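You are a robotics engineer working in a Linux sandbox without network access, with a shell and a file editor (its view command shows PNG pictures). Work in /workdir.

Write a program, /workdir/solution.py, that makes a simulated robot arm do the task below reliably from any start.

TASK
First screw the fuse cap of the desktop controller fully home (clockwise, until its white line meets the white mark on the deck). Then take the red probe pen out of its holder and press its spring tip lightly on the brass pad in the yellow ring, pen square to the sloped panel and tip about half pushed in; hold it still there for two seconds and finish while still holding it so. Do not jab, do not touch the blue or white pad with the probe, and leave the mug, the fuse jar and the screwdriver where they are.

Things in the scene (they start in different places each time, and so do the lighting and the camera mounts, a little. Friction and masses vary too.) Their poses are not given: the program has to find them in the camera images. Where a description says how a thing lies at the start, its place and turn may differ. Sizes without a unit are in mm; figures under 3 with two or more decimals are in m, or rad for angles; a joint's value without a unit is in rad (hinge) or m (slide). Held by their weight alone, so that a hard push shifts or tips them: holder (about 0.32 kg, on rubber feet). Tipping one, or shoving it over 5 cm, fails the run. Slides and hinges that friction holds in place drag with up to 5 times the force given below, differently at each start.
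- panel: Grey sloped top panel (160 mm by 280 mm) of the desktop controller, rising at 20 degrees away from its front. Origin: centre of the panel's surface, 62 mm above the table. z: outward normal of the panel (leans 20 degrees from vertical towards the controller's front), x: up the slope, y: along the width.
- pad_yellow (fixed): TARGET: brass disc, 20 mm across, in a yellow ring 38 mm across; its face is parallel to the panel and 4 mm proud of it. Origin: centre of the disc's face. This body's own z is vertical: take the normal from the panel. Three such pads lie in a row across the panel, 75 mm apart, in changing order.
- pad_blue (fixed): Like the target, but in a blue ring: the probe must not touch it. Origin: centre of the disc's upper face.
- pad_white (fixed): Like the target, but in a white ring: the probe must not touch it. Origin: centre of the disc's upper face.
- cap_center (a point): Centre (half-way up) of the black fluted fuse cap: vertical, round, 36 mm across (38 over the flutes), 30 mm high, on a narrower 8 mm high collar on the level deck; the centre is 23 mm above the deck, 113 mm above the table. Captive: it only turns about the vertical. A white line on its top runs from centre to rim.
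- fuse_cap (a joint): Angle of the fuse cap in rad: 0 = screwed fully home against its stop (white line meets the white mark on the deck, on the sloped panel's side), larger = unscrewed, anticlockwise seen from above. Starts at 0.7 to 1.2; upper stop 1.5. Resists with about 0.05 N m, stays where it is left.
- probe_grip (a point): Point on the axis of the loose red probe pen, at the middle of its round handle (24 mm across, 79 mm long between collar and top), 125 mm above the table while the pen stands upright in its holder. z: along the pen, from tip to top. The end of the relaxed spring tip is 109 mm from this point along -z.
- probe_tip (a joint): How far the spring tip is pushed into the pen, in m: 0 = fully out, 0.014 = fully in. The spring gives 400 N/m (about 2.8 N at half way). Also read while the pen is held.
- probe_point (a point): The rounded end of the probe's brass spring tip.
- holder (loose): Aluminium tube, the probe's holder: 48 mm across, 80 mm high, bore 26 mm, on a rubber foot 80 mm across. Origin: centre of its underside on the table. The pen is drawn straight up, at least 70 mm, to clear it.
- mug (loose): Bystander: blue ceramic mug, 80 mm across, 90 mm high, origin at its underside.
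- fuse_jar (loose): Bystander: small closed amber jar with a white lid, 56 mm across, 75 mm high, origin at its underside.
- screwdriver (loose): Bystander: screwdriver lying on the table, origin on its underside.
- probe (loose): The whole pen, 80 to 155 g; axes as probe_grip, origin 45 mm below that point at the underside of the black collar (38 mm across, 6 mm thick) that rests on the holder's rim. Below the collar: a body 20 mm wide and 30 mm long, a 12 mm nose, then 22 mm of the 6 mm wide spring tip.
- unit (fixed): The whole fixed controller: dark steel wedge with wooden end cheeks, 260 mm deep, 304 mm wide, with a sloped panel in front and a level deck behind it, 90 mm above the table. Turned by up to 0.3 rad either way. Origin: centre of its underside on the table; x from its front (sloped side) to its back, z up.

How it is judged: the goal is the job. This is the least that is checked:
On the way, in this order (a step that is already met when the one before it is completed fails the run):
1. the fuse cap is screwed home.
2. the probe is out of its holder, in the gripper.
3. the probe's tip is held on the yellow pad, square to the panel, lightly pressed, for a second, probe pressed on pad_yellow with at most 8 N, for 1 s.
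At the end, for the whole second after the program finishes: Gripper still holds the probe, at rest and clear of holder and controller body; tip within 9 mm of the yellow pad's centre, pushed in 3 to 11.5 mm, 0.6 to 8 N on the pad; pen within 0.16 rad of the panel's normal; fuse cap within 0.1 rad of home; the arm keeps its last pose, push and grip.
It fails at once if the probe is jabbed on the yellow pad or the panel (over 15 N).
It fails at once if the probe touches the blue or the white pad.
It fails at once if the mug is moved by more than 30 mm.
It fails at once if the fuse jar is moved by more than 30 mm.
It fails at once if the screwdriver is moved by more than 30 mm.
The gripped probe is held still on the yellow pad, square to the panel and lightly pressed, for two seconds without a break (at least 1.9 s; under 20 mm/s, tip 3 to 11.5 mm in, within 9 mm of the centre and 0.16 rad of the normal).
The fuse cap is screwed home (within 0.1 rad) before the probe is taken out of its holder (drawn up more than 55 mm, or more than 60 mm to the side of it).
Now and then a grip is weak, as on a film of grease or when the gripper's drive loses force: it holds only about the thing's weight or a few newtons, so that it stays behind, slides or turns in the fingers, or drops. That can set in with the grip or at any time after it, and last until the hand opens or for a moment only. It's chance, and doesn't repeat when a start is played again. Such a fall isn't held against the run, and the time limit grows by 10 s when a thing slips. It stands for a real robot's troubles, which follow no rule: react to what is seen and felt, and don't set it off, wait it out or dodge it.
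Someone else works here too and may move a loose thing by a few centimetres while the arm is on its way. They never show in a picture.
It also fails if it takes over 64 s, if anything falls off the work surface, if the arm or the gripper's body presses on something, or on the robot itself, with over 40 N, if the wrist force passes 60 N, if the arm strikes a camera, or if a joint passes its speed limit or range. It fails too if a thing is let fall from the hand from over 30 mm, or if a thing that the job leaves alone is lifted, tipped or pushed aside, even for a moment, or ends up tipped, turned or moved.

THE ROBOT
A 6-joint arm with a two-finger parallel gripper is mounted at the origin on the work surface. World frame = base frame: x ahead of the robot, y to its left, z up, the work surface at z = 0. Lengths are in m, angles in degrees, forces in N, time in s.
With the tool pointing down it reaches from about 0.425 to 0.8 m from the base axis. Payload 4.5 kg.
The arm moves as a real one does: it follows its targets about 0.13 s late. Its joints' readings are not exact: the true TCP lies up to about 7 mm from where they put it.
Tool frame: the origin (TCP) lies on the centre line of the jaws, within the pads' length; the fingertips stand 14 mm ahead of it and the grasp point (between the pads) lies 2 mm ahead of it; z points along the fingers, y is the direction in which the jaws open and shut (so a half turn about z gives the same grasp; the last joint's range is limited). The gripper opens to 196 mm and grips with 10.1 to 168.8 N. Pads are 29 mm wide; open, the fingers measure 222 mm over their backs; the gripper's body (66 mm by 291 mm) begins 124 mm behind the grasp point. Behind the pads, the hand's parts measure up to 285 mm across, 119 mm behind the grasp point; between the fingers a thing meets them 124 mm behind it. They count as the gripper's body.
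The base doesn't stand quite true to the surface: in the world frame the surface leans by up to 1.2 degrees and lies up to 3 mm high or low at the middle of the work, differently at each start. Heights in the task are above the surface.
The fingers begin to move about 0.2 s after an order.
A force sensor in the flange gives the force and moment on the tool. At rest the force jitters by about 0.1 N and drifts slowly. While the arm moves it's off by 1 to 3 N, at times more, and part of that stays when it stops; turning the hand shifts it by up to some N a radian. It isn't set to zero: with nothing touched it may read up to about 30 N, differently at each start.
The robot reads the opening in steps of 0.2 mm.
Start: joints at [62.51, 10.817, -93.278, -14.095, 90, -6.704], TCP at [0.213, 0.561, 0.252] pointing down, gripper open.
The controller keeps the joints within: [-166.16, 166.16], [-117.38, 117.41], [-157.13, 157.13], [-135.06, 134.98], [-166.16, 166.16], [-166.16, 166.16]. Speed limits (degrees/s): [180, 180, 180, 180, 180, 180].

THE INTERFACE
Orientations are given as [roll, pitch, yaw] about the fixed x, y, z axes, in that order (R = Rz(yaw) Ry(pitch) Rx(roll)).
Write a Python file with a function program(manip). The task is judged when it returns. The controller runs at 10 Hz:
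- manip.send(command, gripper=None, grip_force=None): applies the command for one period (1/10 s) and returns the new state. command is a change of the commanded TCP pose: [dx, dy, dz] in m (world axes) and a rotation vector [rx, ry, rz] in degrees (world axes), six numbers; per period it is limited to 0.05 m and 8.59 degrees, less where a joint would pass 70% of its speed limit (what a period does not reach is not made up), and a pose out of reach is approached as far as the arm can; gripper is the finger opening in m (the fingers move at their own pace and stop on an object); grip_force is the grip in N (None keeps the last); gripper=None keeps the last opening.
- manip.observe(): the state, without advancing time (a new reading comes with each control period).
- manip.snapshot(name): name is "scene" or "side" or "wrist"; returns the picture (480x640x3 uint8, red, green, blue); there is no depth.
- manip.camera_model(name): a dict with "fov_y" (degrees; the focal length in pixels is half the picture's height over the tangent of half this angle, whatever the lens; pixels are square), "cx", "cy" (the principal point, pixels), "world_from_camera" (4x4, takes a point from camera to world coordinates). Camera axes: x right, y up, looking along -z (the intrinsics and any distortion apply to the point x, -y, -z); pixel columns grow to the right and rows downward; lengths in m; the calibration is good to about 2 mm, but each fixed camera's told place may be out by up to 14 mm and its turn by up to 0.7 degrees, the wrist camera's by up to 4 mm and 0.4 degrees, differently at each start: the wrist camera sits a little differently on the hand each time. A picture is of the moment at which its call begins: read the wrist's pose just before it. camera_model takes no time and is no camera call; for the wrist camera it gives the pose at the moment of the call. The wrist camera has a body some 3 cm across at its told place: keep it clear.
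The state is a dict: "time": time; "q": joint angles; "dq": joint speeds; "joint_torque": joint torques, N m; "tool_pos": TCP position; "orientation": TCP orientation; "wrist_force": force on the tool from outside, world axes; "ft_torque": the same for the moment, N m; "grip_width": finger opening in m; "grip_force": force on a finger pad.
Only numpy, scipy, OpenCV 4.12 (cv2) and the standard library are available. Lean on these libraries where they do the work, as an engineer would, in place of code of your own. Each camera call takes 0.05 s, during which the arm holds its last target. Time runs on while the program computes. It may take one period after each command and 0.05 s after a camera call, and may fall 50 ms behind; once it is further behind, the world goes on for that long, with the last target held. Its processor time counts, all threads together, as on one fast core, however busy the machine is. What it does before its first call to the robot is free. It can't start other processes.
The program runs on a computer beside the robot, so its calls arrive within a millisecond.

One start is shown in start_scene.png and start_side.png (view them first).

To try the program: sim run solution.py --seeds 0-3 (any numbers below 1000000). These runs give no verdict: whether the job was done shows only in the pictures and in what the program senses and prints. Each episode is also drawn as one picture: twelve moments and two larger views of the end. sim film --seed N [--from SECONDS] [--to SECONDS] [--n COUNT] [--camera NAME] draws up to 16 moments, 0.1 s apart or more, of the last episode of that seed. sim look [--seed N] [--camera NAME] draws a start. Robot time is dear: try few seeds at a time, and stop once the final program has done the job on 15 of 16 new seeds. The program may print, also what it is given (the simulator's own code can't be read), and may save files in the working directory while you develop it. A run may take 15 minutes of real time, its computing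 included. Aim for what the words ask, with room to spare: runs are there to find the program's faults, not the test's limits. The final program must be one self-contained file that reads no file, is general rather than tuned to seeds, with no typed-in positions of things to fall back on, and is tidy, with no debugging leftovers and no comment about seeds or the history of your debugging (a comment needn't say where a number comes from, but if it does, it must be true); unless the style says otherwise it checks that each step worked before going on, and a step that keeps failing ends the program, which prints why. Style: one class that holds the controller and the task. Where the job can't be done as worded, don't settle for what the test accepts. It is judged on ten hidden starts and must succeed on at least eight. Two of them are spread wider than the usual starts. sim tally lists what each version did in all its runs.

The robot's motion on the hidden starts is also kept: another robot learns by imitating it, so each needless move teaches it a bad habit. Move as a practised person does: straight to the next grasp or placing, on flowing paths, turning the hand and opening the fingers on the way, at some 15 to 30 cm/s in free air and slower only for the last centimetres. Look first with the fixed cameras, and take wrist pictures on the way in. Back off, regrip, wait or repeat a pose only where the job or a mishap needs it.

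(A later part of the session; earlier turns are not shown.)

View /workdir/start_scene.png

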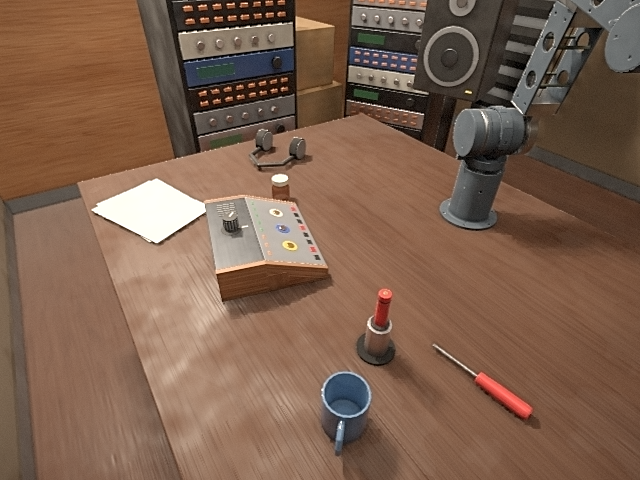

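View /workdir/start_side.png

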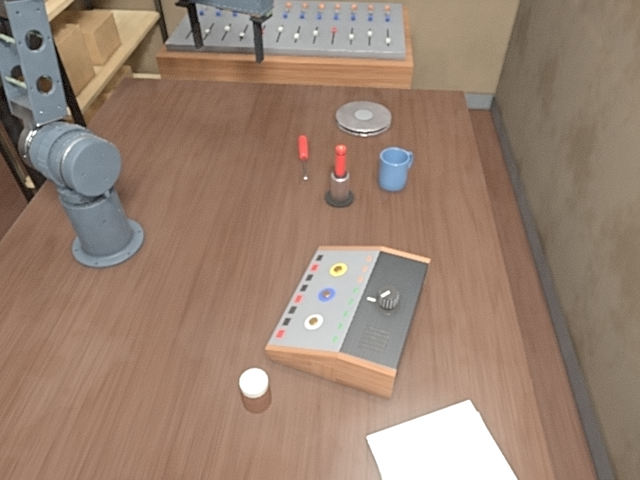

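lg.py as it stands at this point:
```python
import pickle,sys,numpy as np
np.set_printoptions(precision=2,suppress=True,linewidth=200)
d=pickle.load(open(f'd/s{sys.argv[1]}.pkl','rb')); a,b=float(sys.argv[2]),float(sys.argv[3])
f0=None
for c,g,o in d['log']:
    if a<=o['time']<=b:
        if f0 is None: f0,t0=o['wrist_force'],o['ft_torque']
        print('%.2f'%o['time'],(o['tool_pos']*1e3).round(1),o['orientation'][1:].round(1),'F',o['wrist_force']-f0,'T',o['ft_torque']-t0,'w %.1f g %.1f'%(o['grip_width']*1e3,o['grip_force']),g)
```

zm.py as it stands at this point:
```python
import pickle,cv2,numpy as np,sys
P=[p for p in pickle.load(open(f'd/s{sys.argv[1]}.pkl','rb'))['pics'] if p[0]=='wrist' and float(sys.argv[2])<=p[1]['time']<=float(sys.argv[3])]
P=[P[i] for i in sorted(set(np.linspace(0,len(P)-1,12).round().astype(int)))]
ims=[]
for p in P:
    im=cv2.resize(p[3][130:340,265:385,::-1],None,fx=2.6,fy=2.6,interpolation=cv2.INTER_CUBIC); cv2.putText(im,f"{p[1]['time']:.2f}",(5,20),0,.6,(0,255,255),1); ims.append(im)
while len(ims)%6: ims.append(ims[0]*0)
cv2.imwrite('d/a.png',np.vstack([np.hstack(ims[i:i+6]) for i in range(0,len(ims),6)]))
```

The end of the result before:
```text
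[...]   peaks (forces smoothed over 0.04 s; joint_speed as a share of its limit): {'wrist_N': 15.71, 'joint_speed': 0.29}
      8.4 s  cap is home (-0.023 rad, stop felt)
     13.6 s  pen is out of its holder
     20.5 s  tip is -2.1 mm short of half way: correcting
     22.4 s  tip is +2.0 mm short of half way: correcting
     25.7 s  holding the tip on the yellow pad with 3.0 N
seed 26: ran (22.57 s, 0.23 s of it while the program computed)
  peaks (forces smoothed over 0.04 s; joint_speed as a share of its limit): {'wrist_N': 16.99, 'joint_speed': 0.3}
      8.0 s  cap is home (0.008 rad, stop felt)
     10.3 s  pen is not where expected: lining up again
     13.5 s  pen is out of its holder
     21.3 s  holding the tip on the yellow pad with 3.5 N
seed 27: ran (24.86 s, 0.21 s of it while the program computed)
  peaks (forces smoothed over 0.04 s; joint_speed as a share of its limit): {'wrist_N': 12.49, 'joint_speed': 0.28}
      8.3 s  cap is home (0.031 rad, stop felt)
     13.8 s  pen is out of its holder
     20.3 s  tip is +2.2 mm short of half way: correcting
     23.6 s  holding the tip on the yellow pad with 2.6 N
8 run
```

```bash
cd /workdir; cat > ends.py <<'E'
import pickle,cv2,numpy as np,sys
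ims=[]
for s in sys.argv[1:]:
    P=[p for p in pickle.load(open(f'd/s{s}.pkl','rb'))['pics'] if p[0]=='wrist']
    im=cv2.resize(P[-1][3][0:270,210:450,::-1],None,fx=2,fy=2,interpolation=cv2.INTER_CUBIC)[160:]; cv2.putText(im,s,(5,20),0,.7,(0,255,255),2); ims.append(im)
while len(ims)%4: ims.append(ims[0]*0)
cv2.imwrite('d/b.png',np.vstack([np.hstack(ims[i:i+4]) for i in range(0,len(ims),4)]))
E
python3 ends.py 20 21 22 23 24 25 26 27; python3 lg.py 21 11 14; python3 lg.py 23 4.4 8;  python3 lg.py 25 17.3 25.7; python3 zm.py 21 10 15.7
```

View /workdir/d/b.png

View /workdir/d/a.png

```text
11.07 [663.3 281.4 117.5] [ 20.  -19.8] F [0. 0. 0.] T [0. 0. 0.] w 65.0 g 0.0 0.0
11.18 [663.4 281.4 116.3] [ 20.  -19.8] F [ 0.66 -0.1  -0.3 ] T [-0.01 -0.    0.01] w 65.0 g 0.0 0.0
11.28 [663.5 281.4 116. ] [ 20.  -19.8] F [ 0.55  0.1  -0.05] T [ 0.01  0.04 -0.  ] w 51.2 g 0.0 0.0
11.38 [663.5 281.4 115.9] [ 20.  -19.8] F [0.64 0.26 0.45] T [ 0.01  0.04 -0.01] w 30.1 g 0.0 0.0
11.47 [663.5 281.5 115.9] [ 20.  -19.8] F [0.25 0.23 2.58] T [ 0.03  0.33 -0.01] w 23.3 g 40.0 0.0
11.57 [663.5 281.5 115.9] [ 20.  -19.8] F [ 0.3  -0.03  2.72] T [ 0.01  0.37 -0.01] w 23.3 g 40.0 0.0
11.72 [663.1 281.4 115.9] [ 20.  -19.8] F [ 0.76  0.3  -1.4 ] T [-0.06 -0.08 -0.01] w 23.6 g 10.6 0.0
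11.82 [662.7 281.3 117.5] [ 20.1 -19.8] F [ 0.61  0.14 -2.01] T [-0.04 -0.1  -0.01] w 23.6 g 10.5 0.0
11.97 [663.  281.4 124.9] [ 20.1 -19.8] F [ 0.09 -0.03 -2.48] T [-0.02 -0.12 -0.01] w 23.6 g 10.5 0.0
12.07 [663.  281.3 134.1] [ 20.1 -19.8] F [ 0.29  0.66 -2.06] T [-0.05 -0.06  0.  ] w 23.6 g 10.5 0.0
12.22 [663.4 281.4 150.5] [ 20.  -19.7] F [ 0.21  0.3  -3.31] T [-0.05 -0.12 -0.02] w 23.3 g 40.0 0.0
12.32 [663.3 281.4 163.8] [ 20.1 -19.8] F [ 1.19 -0.44 -3.21] T [-0.05 -0.11  0.  ] w 23.3 g 40.0 0.0
12.47 [663.7 281.5 184.3] [ 20.  -19.7] F [ 0.6   0.14 -3.09] T [-0.09 -0.09 -0.04] w 23.3 g 40.0 0.0
12.57 [663.9 281.5 197. ] [ 19.9 -19.7] F [0.91 0.32 1.23] T [-0.    0.05 -0.02] w 23.3 g 40.0 0.065
12.68 [663.9 281.6 201.2] [ 19.8 -19.7] F [-0.22  0.42 -0.77] T [-0.04 -0.05  0.01] w 23.3 g 40.0 0.065
12.78 [663.4 281.5 200.8] [ 19.9 -19.7] F [ 0.11  0.47 -0.44] T [-0.03  0.03 -0.02] w 37.1 g 0.0 0.065
12.88 [663.3 281.4 200.4] [ 20.  -19.7] F [ 0.25 -0.19 -0.35] T [-0.02 -0.01  0.02] w 57.6 g 0.0 0.065
12.97 [663.3 281.4 200.3] [ 20.  -19.7] F [ 0.15  0.24 -0.33] T [-0.02 -0.    0.01] w 64.1 g 0.0 0.065
13.12 [663.3 281.4 200.3] [ 20.  -19.7] F [ 0.08  0.45 -0.35] T [-0.    0.01  0.01] w 65.0 g 0.0 0.065
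13.22 [663.4 281.4 200. ] [ 20.  -19.7] F [-0.17  0.01  0.65] T [0.   0.01 0.01] w 65.0 g 0.0 0.065
13.32 [663.4 281.4 197.7] [ 20.  -19.7] F [0.95 0.65 0.26] T [-0.    0.03 -0.01] w 65.0 g 0.0 0.065
13.43 [663.3 281.4 193.1] [ 20.1 -19.7] F [ 0.47  0.36 -0.16] T [-0.02  0.06 -0.02] w 65.0 g 0.0 0.065
13.53 [663.3 281.4 187. ] [ 20.1 -19.7] F [ 0.8  -0.44  0.11] T [ 0.03  0.07 -0.03] w 65.0 g 0.0 0.065
13.62 [663.3 281.4 178.6] [ 20.  -19.7] F [ 0.14 -0.17  0.75] T [-0.02  0.04 -0.04] w 65.0 g 0.0 0.065
13.72 [663.2 281.3 168.4] [ 20.  -19.7] F [ 0.13 -1.14  0.21] T [ 0.    0.05 -0.01] w 65.0 g 0.0 0.065
13.82 [663.  281.1 158. ] [ 20.  -19.7] F [ 0.58 -0.16 -0.93] T [0.03 0.02 0.  ] w 65.0 g 0.0 0.065
13.93 [663.2 281.1 148.2] [ 20.  -19.7] F [ 1.18 -0.18  0.61] T [-0.01  0.03 -0.03] w 65.0 g 0.0 0.065
4.45 [710.5 -22.3 142. ] [ 0.  81.3] F [0. 0. 0.] T [0. 0. 0.] w 65.0 g 0.0 0.065
4.55 [710.9 -22.2 135.3] [ 0.  81.3] F [1.65 0.86 1.05] T [-0.02 -0.01 -0.01] w 65.0 g 0.0 0.065
4.65 [710.6 -22.2 128.7] [ 0.  81.3] F [1.   0.68 0.82] T [0.01 0.02 0.02] w 65.0 g 0.0 0.065
4.75 [710.6 -22.2 124.4] [ 0.  81.3] F [0.73 0.58 0.3 ] T [-0.01 -0.02  0.02] w 65.0 g 0.0 0.065
4.85 [710.6 -22.2 122.3] [ 0.  81.3] F [0.38 0.38 0.29] T [-0.   -0.02  0.02] w 65.0 g 0.0 0.02
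4.95 [710.7 -22.2 121.6] [ 0.  81.3] F [0.96 0.46 1.28] T [-0.01  0.01 -0.01] w 65.0 g 0.0 0.02
5.05 [710.7 -22.2 121.5] [ 0.  81.3] F [0.71 0.38 0.94] T [-0.01 -0.03  0.02] w 51.2 g 0.0 0.02
5.15 [710.2 -22.1 121.3] [ 0.  81.3] F [-21.2    1.91  26.41] T [ 0.3   6.24 -0.03] w 35.6 g 19.7 0.02
5.25 [710.2 -22.1 121.3] [ 0.  81.2] F [-20.05   1.63  22.2 ] T [0.31 6.05 0.03] w 35.4 g 35.0 0.02
5.35 [710.2 -22.1 121.4] [ 0. 81.] F [-16.18   1.52  19.29] T [0.2  4.91 0.1 ] w 35.4 g 35.0 0.02
5.45 [710.2 -22.1 121.4] [ 0.  80.2] F [-12.9    0.38  16.09] T [0.1  4.02 0.15] w 35.6 g 35.0 0.02
5.55 [710.1 -22.1 121.4] [ 0.  78.4] F [-10.56   0.41  14.56] T [-0.    3.18  0.13] w 35.6 g 35.0 0.02
5.65 [710.1 -22.1 121.4] [ 0.  75.4] F [-7.88  0.49 12.33] T [-0.12  2.45  0.17] w 35.6 g 35.0 0.02
5.75 [710.1 -22.1 121.4] [-0.  71.4] F [-5.49 -0.64 11.17] T [-0.24  1.77  0.23] w 35.6 g 35.0 0.02
5.85 [710.2 -22.1 121.4] [-0.  66.7] F [-2.9  -2.03  9.89] T [-0.41  1.25  0.25] w 35.6 g 35.0 0.02
5.95 [710.2 -22.1 121.4] [-0.  61.6] F [-3.32 -3.36  9.25] T [-0.57  0.82  0.32] w 35.6 g 35.0 0.02
6.05 [710.2 -22.1 121.4] [-0.  56.5] F [-1.29 -5.06  8.41] T [-0.6   0.47  0.39] w 35.6 g 35.0 0.02
6.15 [710.3 -22.1 121.5] [-0.  51.4] F [ 1.07 -5.85  8.17] T [-0.69  0.18  0.43] w 35.6 g 35.0 0.02
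6.25 [710.3 -22.2 121.5] [-0.  46.2] F [ 1.61 -6.26  6.81] T [-0.76 -0.09  0.42] w 35.6 g 35.0 0.02
6.35 [710.3 -22.2 121.5] [-0.  41.1] F [ 3.84 -7.83  4.65] T [-0.82 -0.34  0.47] w 35.6 g 35.0 0.02
6.45 [710.3 -22.2 121.5] [-0.1 37. ] F [ 2.77 -7.36  5.34] T [-0.86 -0.55  0.48] w 35.6 g 35.0 0.065
6.55 [710.3 -22.2 121.5] [-0.1 35.7] F [ 3.9  -8.54  4.88] T [-0.97 -0.84  0.51] w 35.6 g 35.0 0.065
6.65 [709.3 -21.8 120.5] [ 0.  35.3] F [ 0.65 -4.9   0.57] T [-0.    0.03  0.38] w 49.2 g 0.0 0.065
6.75 [708.7 -21.7 120.8] [ 0.1 35.2] F [ 1.15 -4.98 -0.51] T [ 0.02 -0.    0.4 ] w 62.8 g 0.0 0.065
6.85 [708.5 -21.7 123.9] [ 0.1 35.2] F [ 1.49 -4.42 -1.53] T [-0.04 -0.02  0.37] w 64.8 g 0.0 0.065
6.95 [708.9 -21.8 131.4] [ 0.1 35.2] F [ 2.37 -5.16 -1.35] T [-0.02 -0.03  0.36] w 65.0 g 0.0 0.065
7.05 [709.4 -22.  143.4] [ 0.  35.2] F [ 2.38 -3.84 -1.74] T [-0.03 -0.03  0.34] w 65.0 g 0.0 0.065
7.15 [709.7 -22.  159.3] [ 0.  35.2] F [ 2.02 -5.15 -0.7 ] T [-0.03 -0.02  0.34] w 65.0 g 0.0 0.065
7.25 [710.2 -22.1 177.8] [ 0.  35.2] F [ 2.11 -4.15  0.39] T [-0.02 -0.03  0.36] w 65.0 g 0.0 0.065
7.40 [710.8 -22.2 201.1] [-0.1 35.2] F [ 1.84 -4.   -0.81] T [-0.   -0.04  0.37] w 65.0 g 0.0 0.065
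7.50 [710.5 -22.1 214.1] [-0.  35.2] F [ 1.93 -3.88 -0.09] T [-0.02 -0.01  0.38] w 65.0 g 0.0 0.065
7.60 [711.  -22.2 225.4] [-0.1 35.2] F [ 2.51 -4.82  1.68] T [-0.04 -0.04  0.36] w 65.0 g 0.0 0.065
7.70 [711.1 -22.2 229.1] [-0.1 35.2] F [ 2.44 -4.42  2.3 ] T [ 0.02 -0.05  0.36] w 65.0 g 0.0 0.065
7.80 [711.1 -22.3 225.7] [-0.1 35.2] F [ 1.88 -5.    2.61] T [-0.03 -0.04  0.35] w 65.0 g 0.0 0.065
7.90 [711.  -22.4 214.2] [-0.1 35.2] F [ 0.6  -5.57  1.79] T [ 0.01 -0.02  0.35] w 65.0 g 0.0 0.065
8.00 [710.7 -22.5 199.3] [-0.  35.2] F [ 2.09 -4.36  0.81] T [ 0.03 -0.01  0.39] w 65.0 g 0.0 0.065
17.34 [ 416.5 -157.4  174.2] [-0.7 -3.9] F [0. 0. 0.] T [0. 0. 0.] w 23.3 g 40.0 0.0
17.44 [ 416.9 -157.5  173.2] [-0.7 -3.9] F [-0.19  0.51 -0.6 ] T [-0.01  0.   -0.  ] w 23.3 g 40.0 0.0
17.54 [ 417.3 -157.5  171.9] [-0.7 -3.9] F [ 0.09 -0.4  -0.33] T [ 0.01  0.   -0.  ] w 23.3 g 40.0 0.0
17.69 [ 417.9 -157.5  170.4] [-0.6 -3.9] F [ 0.26 -0.46 -0.33] T [-0.01 -0.01 -0.01] w 23.3 g 40.0 0.0
17.79 [ 418.3 -157.6  169.3] [-0.6 -3.9] F [ 0.91 -1.   -0.08] T [-0.02 -0.01  0.01] w 23.3 g 40.0 0.0
17.89 [ 418.8 -157.6  168. ] [-0.6 -3.9] F [ 0.08 -0.22  0.12] T [ 0.01 -0.01  0.  ] w 23.3 g 40.0 0.0
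18.04 [ 419.2 -157.7  166.4] [-0.6 -3.9] F [ 0.14 -0.84  0.59] T [-0.02  0.    0.01] w 23.3 g 40.0 0.0
18.14 [ 419.6 -157.8  165.4] [-0.6 -3.9] F [ 0.24 -0.84  0.2 ] T [0.02 0.01 0.01] w 23.3 g 40.0 0.0
18.24 [ 420.  -157.8  164.4] [-0.6 -3.9] F [ 0.41 -0.24 -0.06] T [0.02 0.04 0.01] w 23.3 g 40.0 0.0
18.39 [ 420.4 -157.9  163.4] [-0.6 -3.9] F [-0.01 -0.82  0.6 ] T [0.04 0.07 0.01] w 23.3 g 40.0 0.0
18.49 [ 420.6 -157.9  162.8] [-0.6 -3.9] F [ 0.01 -0.65  0.5 ] T [0.09 0.09 0.01] w 23.3 g 40.0 0.0
18.59 [ 420.8 -157.9  162.2] [-0.6 -3.9] F [-0.74 -0.98  0.67] T [0.12 0.11 0.  ] w 23.3 g 40.0 0.0
18.74 [ 421.2 -157.9  161.3] [-0.6 -3.9] F [-0.45 -0.53  1.01] T [ 0.14  0.16 -0.01] w 23.3 g 40.0 0.0
18.84 [ 421.5 -158.   160.4] [-0.6 -3.9] F [-0.15 -0.72  1.46] T [0.14 0.2  0.01] w 23.3 g 40.0 0.0
18.94 [ 421.9 -158.   159.4] [-0.6 -3.9] F [-0.74 -0.52  1.97] T [0.15 0.21 0.02] w 23.3 g 40.0 0.0
19.09 [ 422.2 -158.   158.4] [-0.6 -3.9] F [-0.82 -0.49  2.88] T [0.16 0.27 0.01] w 23.3 g 40.0 0.0
19.19 [ 422.4 -158.1  157.9] [-0.6 -3.9] F [-0.71 -0.39  3.26] T [0.12 0.29 0.03] w 23.3 g 40.0 0.0
19.29 [ 422.6 -158.1  157.5] [-0.6 -3.9] F [-0.62 -0.46  3.38] T [0.13 0.3  0.01] w 23.3 g 40.0 0.0
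19.39 [ 422.6 -158.1  157.3] [-0.6 -3.9] F [-0.97 -0.28  3.44] T [0.11 0.32 0.01] w 23.3 g 40.0 0.0
19.49 [ 422.7 -158.1  157.2] [-0.6 -3.9] F [-1.03 -0.38  3.45] T [0.11 0.31 0.01] w 23.3 g 40.0 0.0
19.59 [ 422.6 -158.1  157.2] [-0.6 -3.9] F [-1.29 -0.6   3.31] T [0.11 0.31 0.02] w 23.3 g 40.0 0.0
19.74 [ 422.7 -158.1  157.2] [-0.6 -3.9] F [-1.   -0.45  3.21] T [0.1  0.31 0.01] w 23.3 g 40.0 0.0
19.84 [ 422.6 -158.1  157.2] [-0.6 -3.9] F [-1.1  -0.58  2.89] T [0.09 0.3  0.02] w 23.3 g 40.0 0.0
19.94 [ 422.6 -158.1  157.2] [-0.6 -3.9] F [-1.04 -0.37  3.23] T [0.1  0.3  0.02] w 23.3 g 40.0 0.0
20.09 [ 422.6 -158.1  157.2] [-0.6 -3.9] F [-0.78 -0.37  3.18] T [0.09 0.31 0.01] w 23.3 g 40.0 0.0
20.19 [ 422.7 -158.1  157.2] [-0.6 -3.9] F [-1.02 -0.17  3.29] T [0.1  0.31 0.01] w 23.3 g 40.0 0.0
20.29 [ 422.6 -158.1  157.2] [-0.6 -3.9] F [-1.1  -0.92  3.42] T [0.1  0.32 0.03] w 23.3 g 40.0 0.0
20.44 [ 422.6 -158.1  157.2] [-0.6 -3.9] F [-1.21 -0.29  3.17] T [0.11 0.3  0.  ] w 23.3 g 40.0 0.0
20.54 [ 422.7 -158.1  157.2] [-0.6 -3.9] F [-0.77 -0.46  3.26] T [0.12 0.31 0.03] w 23.3 g 40.0 0.0
20.64 [ 422.6 -158.1  157.2] [-0.6 -3.9] F [-0.7  -0.5   3.04] T [0.1  0.3  0.02] w 23.3 g 40.0 0.0
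20.74 [ 422.6 -158.1  157.2] [-0.6 -3.9] F [-1.07 -0.76  3.28] T [0.1  0.29 0.03] w 23.3 g 40.0 0.0
20.84 [ 422.5 -158.   157. ] [-0.6 -3.9] F [-0.03 -1.45  3.18] T [-0.1   0.16 -0.  ] w 23.3 g 40.0 0.0
20.94 [ 422.1 -157.8  156.9] [-0.5 -3.9] F [-0.07 -1.38  2.97] T [-0.16  0.03 -0.01] w 23.3 g 40.0 0.0
21.04 [ 421.9 -157.6  157.4] [-0.5 -3.9] F [ 0.07 -1.1   3.32] T [-0.12  0.1  -0.  ] w 23.3 g 40.0 0.0
21.14 [ 421.8 -157.6  158.1] [-0.5 -3.9] F [-0.08 -1.03  3.18] T [-0.09  0.15 -0.01] w 23.3 g 40.0 0.0
21.24 [ 421.8 -157.6  158.5] [-0.6 -3.9] F [-0.39 -0.81  2.79] T [-0.08  0.23 -0.02] w 23.3 g 40.0 0.0
21.34 [ 421.8 -157.6  158.8] [-0.6 -3.9] F [-0.51 -0.78  2.21] T [-0.02  0.24 -0.  ] w 23.3 g 40.0 0.0
21.44 [ 421.8 -157.7  158.9] [-0.6 -3.9] F [-0.38 -0.61  1.95] T [0.12 0.24 0.01] w 23.3 g 40.0 0.0
21.54 [ 421.8 -157.8  158.9] [-0.6 -3.9] F [-0.41 -0.31  2.14] T [0.21 0.25 0.01] w 23.3 g 40.0 0.0
21.69 [ 421.8 -157.9  159. ] [-0.6 -3.9] F [-0.26  0.06  1.76] T [0.24 0.26 0.03] w 23.3 g 40.0 0.0
21.79 [ 421.8 -157.9  159. ] [-0.6 -3.9] F [-0.72 -0.38  1.93] T [0.23 0.25 0.03] w 23.3 g 40.0 0.0
21.89 [ 421.8 -158.   159. ] [-0.6 -3.9] F [-0.62 -0.28  1.91] T [0.25 0.27 0.02] w 23.3 g 40.0 0.0
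22.04 [ 421.8 -158.   159. ] [-0.6 -3.9] F [-0.26 -0.6   1.56] T [0.2  0.28 0.02] w 23.3 g 40.0 0.0
22.14 [ 421.8 -158.   159.1] [-0.6 -3.9] F [-0.41 -0.41  1.82] T [0.2  0.29 0.03] w 23.3 g 40.0 0.0
22.24 [ 421.8 -158.   159.1] [-0.6 -3.9] F [-0.68 -0.6   1.44] T [0.19 0.27 0.02] w 23.3 g 40.0 0.0
22.39 [ 421.8 -158.   159.1] [-0.6 -3.9] F [-0.19 -0.25  1.53] T [0.21 0.28 0.04] w 23.3 g 40.0 0.0
22.49 [ 421.8 -158.   159.1] [-0.6 -3.9] F [-0.77 -0.3   1.46] T [0.2  0.27 0.03] w 23.3 g 40.0 0.0
22.59 [ 421.8 -158.   159.1] [-0.6 -3.9] F [-0.35 -0.41  1.63] T [0.21 0.27 0.02] w 23.3 g 40.0 0.0
22.69 [ 422.  -158.1  159.2] [-0.6 -3.9] F [-0.89 -0.76  1.64] T [0.2  0.36 0.02] w 23.3 g 40.0 0.0
22.79 [ 422.4 -158.3  159.4] [-0.7 -3.9] F [-0.91 -0.47  1.72] T [0.15 0.41 0.  ] w 23.3 g 40.0 0.0
22.89 [ 422.7 -158.5  159. ] [-0.7 -3.9] F [-0.59 -0.46  1.62] T [0.15 0.36 0.02] w 23.3 g 40.0 0.0
22.99 [ 422.7 -158.5  158.3] [-0.7 -3.9] F [-0.56 -0.05  1.88] T [0.1  0.27 0.  ] w 23.3 g 40.0 0.0
23.09 [ 422.7 -158.5  157.8] [-0.7 -3.9] F [-0.07 -0.09  1.97] T [0.07 0.23 0.02] w 23.3 g 40.0 0.0
23.19 [ 422.7 -158.5  157.6] [-0.6 -3.9] F [-0.42 -0.75  1.74] T [0.03 0.19 0.03] w 23.3 g 40.0 0.0
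23.29 [ 422.7 -158.4  157.5] [-0.6 -3.9] F [-0.16 -0.92  2.48] T [-0.11  0.17  0.01] w 23.3 g 40.0 0.0
23.39 [ 422.7 -158.3  157.4] [-0.6 -3.9] F [-0.45 -1.53  2.66] T [-0.24  0.14 -0.01] w 23.3 g 40.0 0.0
23.49 [ 422.7 -158.2  157.3] [-0.6 -3.9] F [ 0.08 -1.31  2.78] T [-0.22  0.15 -0.  ] w 23.3 g 40.0 0.0
23.64 [ 422.6 -158.1  157.3] [-0.6 -3.9] F [-0.49 -1.35  3.18] T [-0.23  0.16 -0.02] w 23.3 g 40.0 0.0
23.74 [ 422.6 -158.1  157.3] [-0.6 -3.9] F [-0.34 -0.93  2.94] T [-0.14  0.17 -0.  ] w 23.3 g 40.0 0.0
23.84 [ 422.6 -158.1  157.3] [-0.6 -3.9] F [-0.22 -1.06  2.84] T [-0.17  0.16 -0.01] w 23.3 g 40.0 0.0
23.99 [ 422.6 -158.1  157.2] [-0.6 -3.9] F [-0.38 -0.62  2.94] T [-0.17  0.14 -0.01] w 23.3 g 40.0 0.0
24.09 [ 422.6 -158.1  157.2] [-0.6 -3.9] F [ 0.02 -1.17  2.93] T [-0.15  0.14  0.01] w 23.3 g 40.0 0.0
24.19 [ 422.6 -158.1  157.2] [-0.6 -3.9] F [-0.6  -0.96  2.9 ] T [-0.17  0.15 -0.02] w 23.3 g 40.0 0.0
24.34 [ 422.6 -158.1  157.2] [-0.6 -3.9] F [-0.5  -0.82  3.01] T [-0.21  0.16 -0.02] w 23.3 g 40.0 0.0
24.44 [ 422.6 -158.1  157.2] [-0.6 -3.9] F [-0.66 -1.04  2.96] T [-0.22  0.17 -0.03] w 23.3 g 40.0 0.0
24.54 [ 422.6 -158.1  157.2] [-0.6 -3.9] F [-0.26 -1.32  3.21] T [-0.22  0.17 -0.02] w 23.3 g 40.0 0.0
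24.69 [ 422.6 -158.1  157.2] [-0.6 -3.9] F [-0.32 -1.22  2.82] T [-0.24  0.17 -0.02] w 23.3 g 40.0 0.0
24.79 [ 422.6 -158.1  157.2] [-0.6 -3.9] F [-0.26 -0.91  2.84] T [-0.24  0.17 -0.01] w 23.3 g 40.0 0.0
24.89 [ 422.6 -158.1  157.2] [-0.6 -3.9] F [-0.29 -1.2   2.65] T [-0.23  0.16 -0.01] w 23.3 g 40.0 0.0
25.04 [ 422.6 -158.1  157.2] [-0.6 -3.9] F [-0.38 -1.27  2.78] T [-0.23  0.19 -0.01] w 23.3 g 40.0 0.0
25.14 [ 422.6 -158.1  157.2] [-0.6 -3.9] F [-0.43 -1.23  2.96] T [-0.23  0.18 -0.01] w 23.3 g 40.0 0.0
25.24 [ 422.6 -158.1  157.2] [-0.6 -3.9] F [-0.51 -1.12  3.01] T [-0.23  0.18 -0.01] w 23.3 g 40.0 0.0
25.39 [ 422.6 -158.1  157.2] [-0.6 -3.9] F [-0.41 -1.36  2.62] T [-0.23  0.18 -0.01] w 23.3 g 40.0 0.0
25.49 [ 422.6 -158.1  157.2] [-0.6 -3.9] F [-0.52 -1.29  2.88] T [-0.24  0.18 -0.03] w 23.3 g 40.0 0.0
25.59 [ 422.6 -158.1  157.2] [-0.6 -3.9] F [-0.56 -1.48  2.86] T [-0.22  0.18 -0.01] w 23.3 g 40.0 0.0
```

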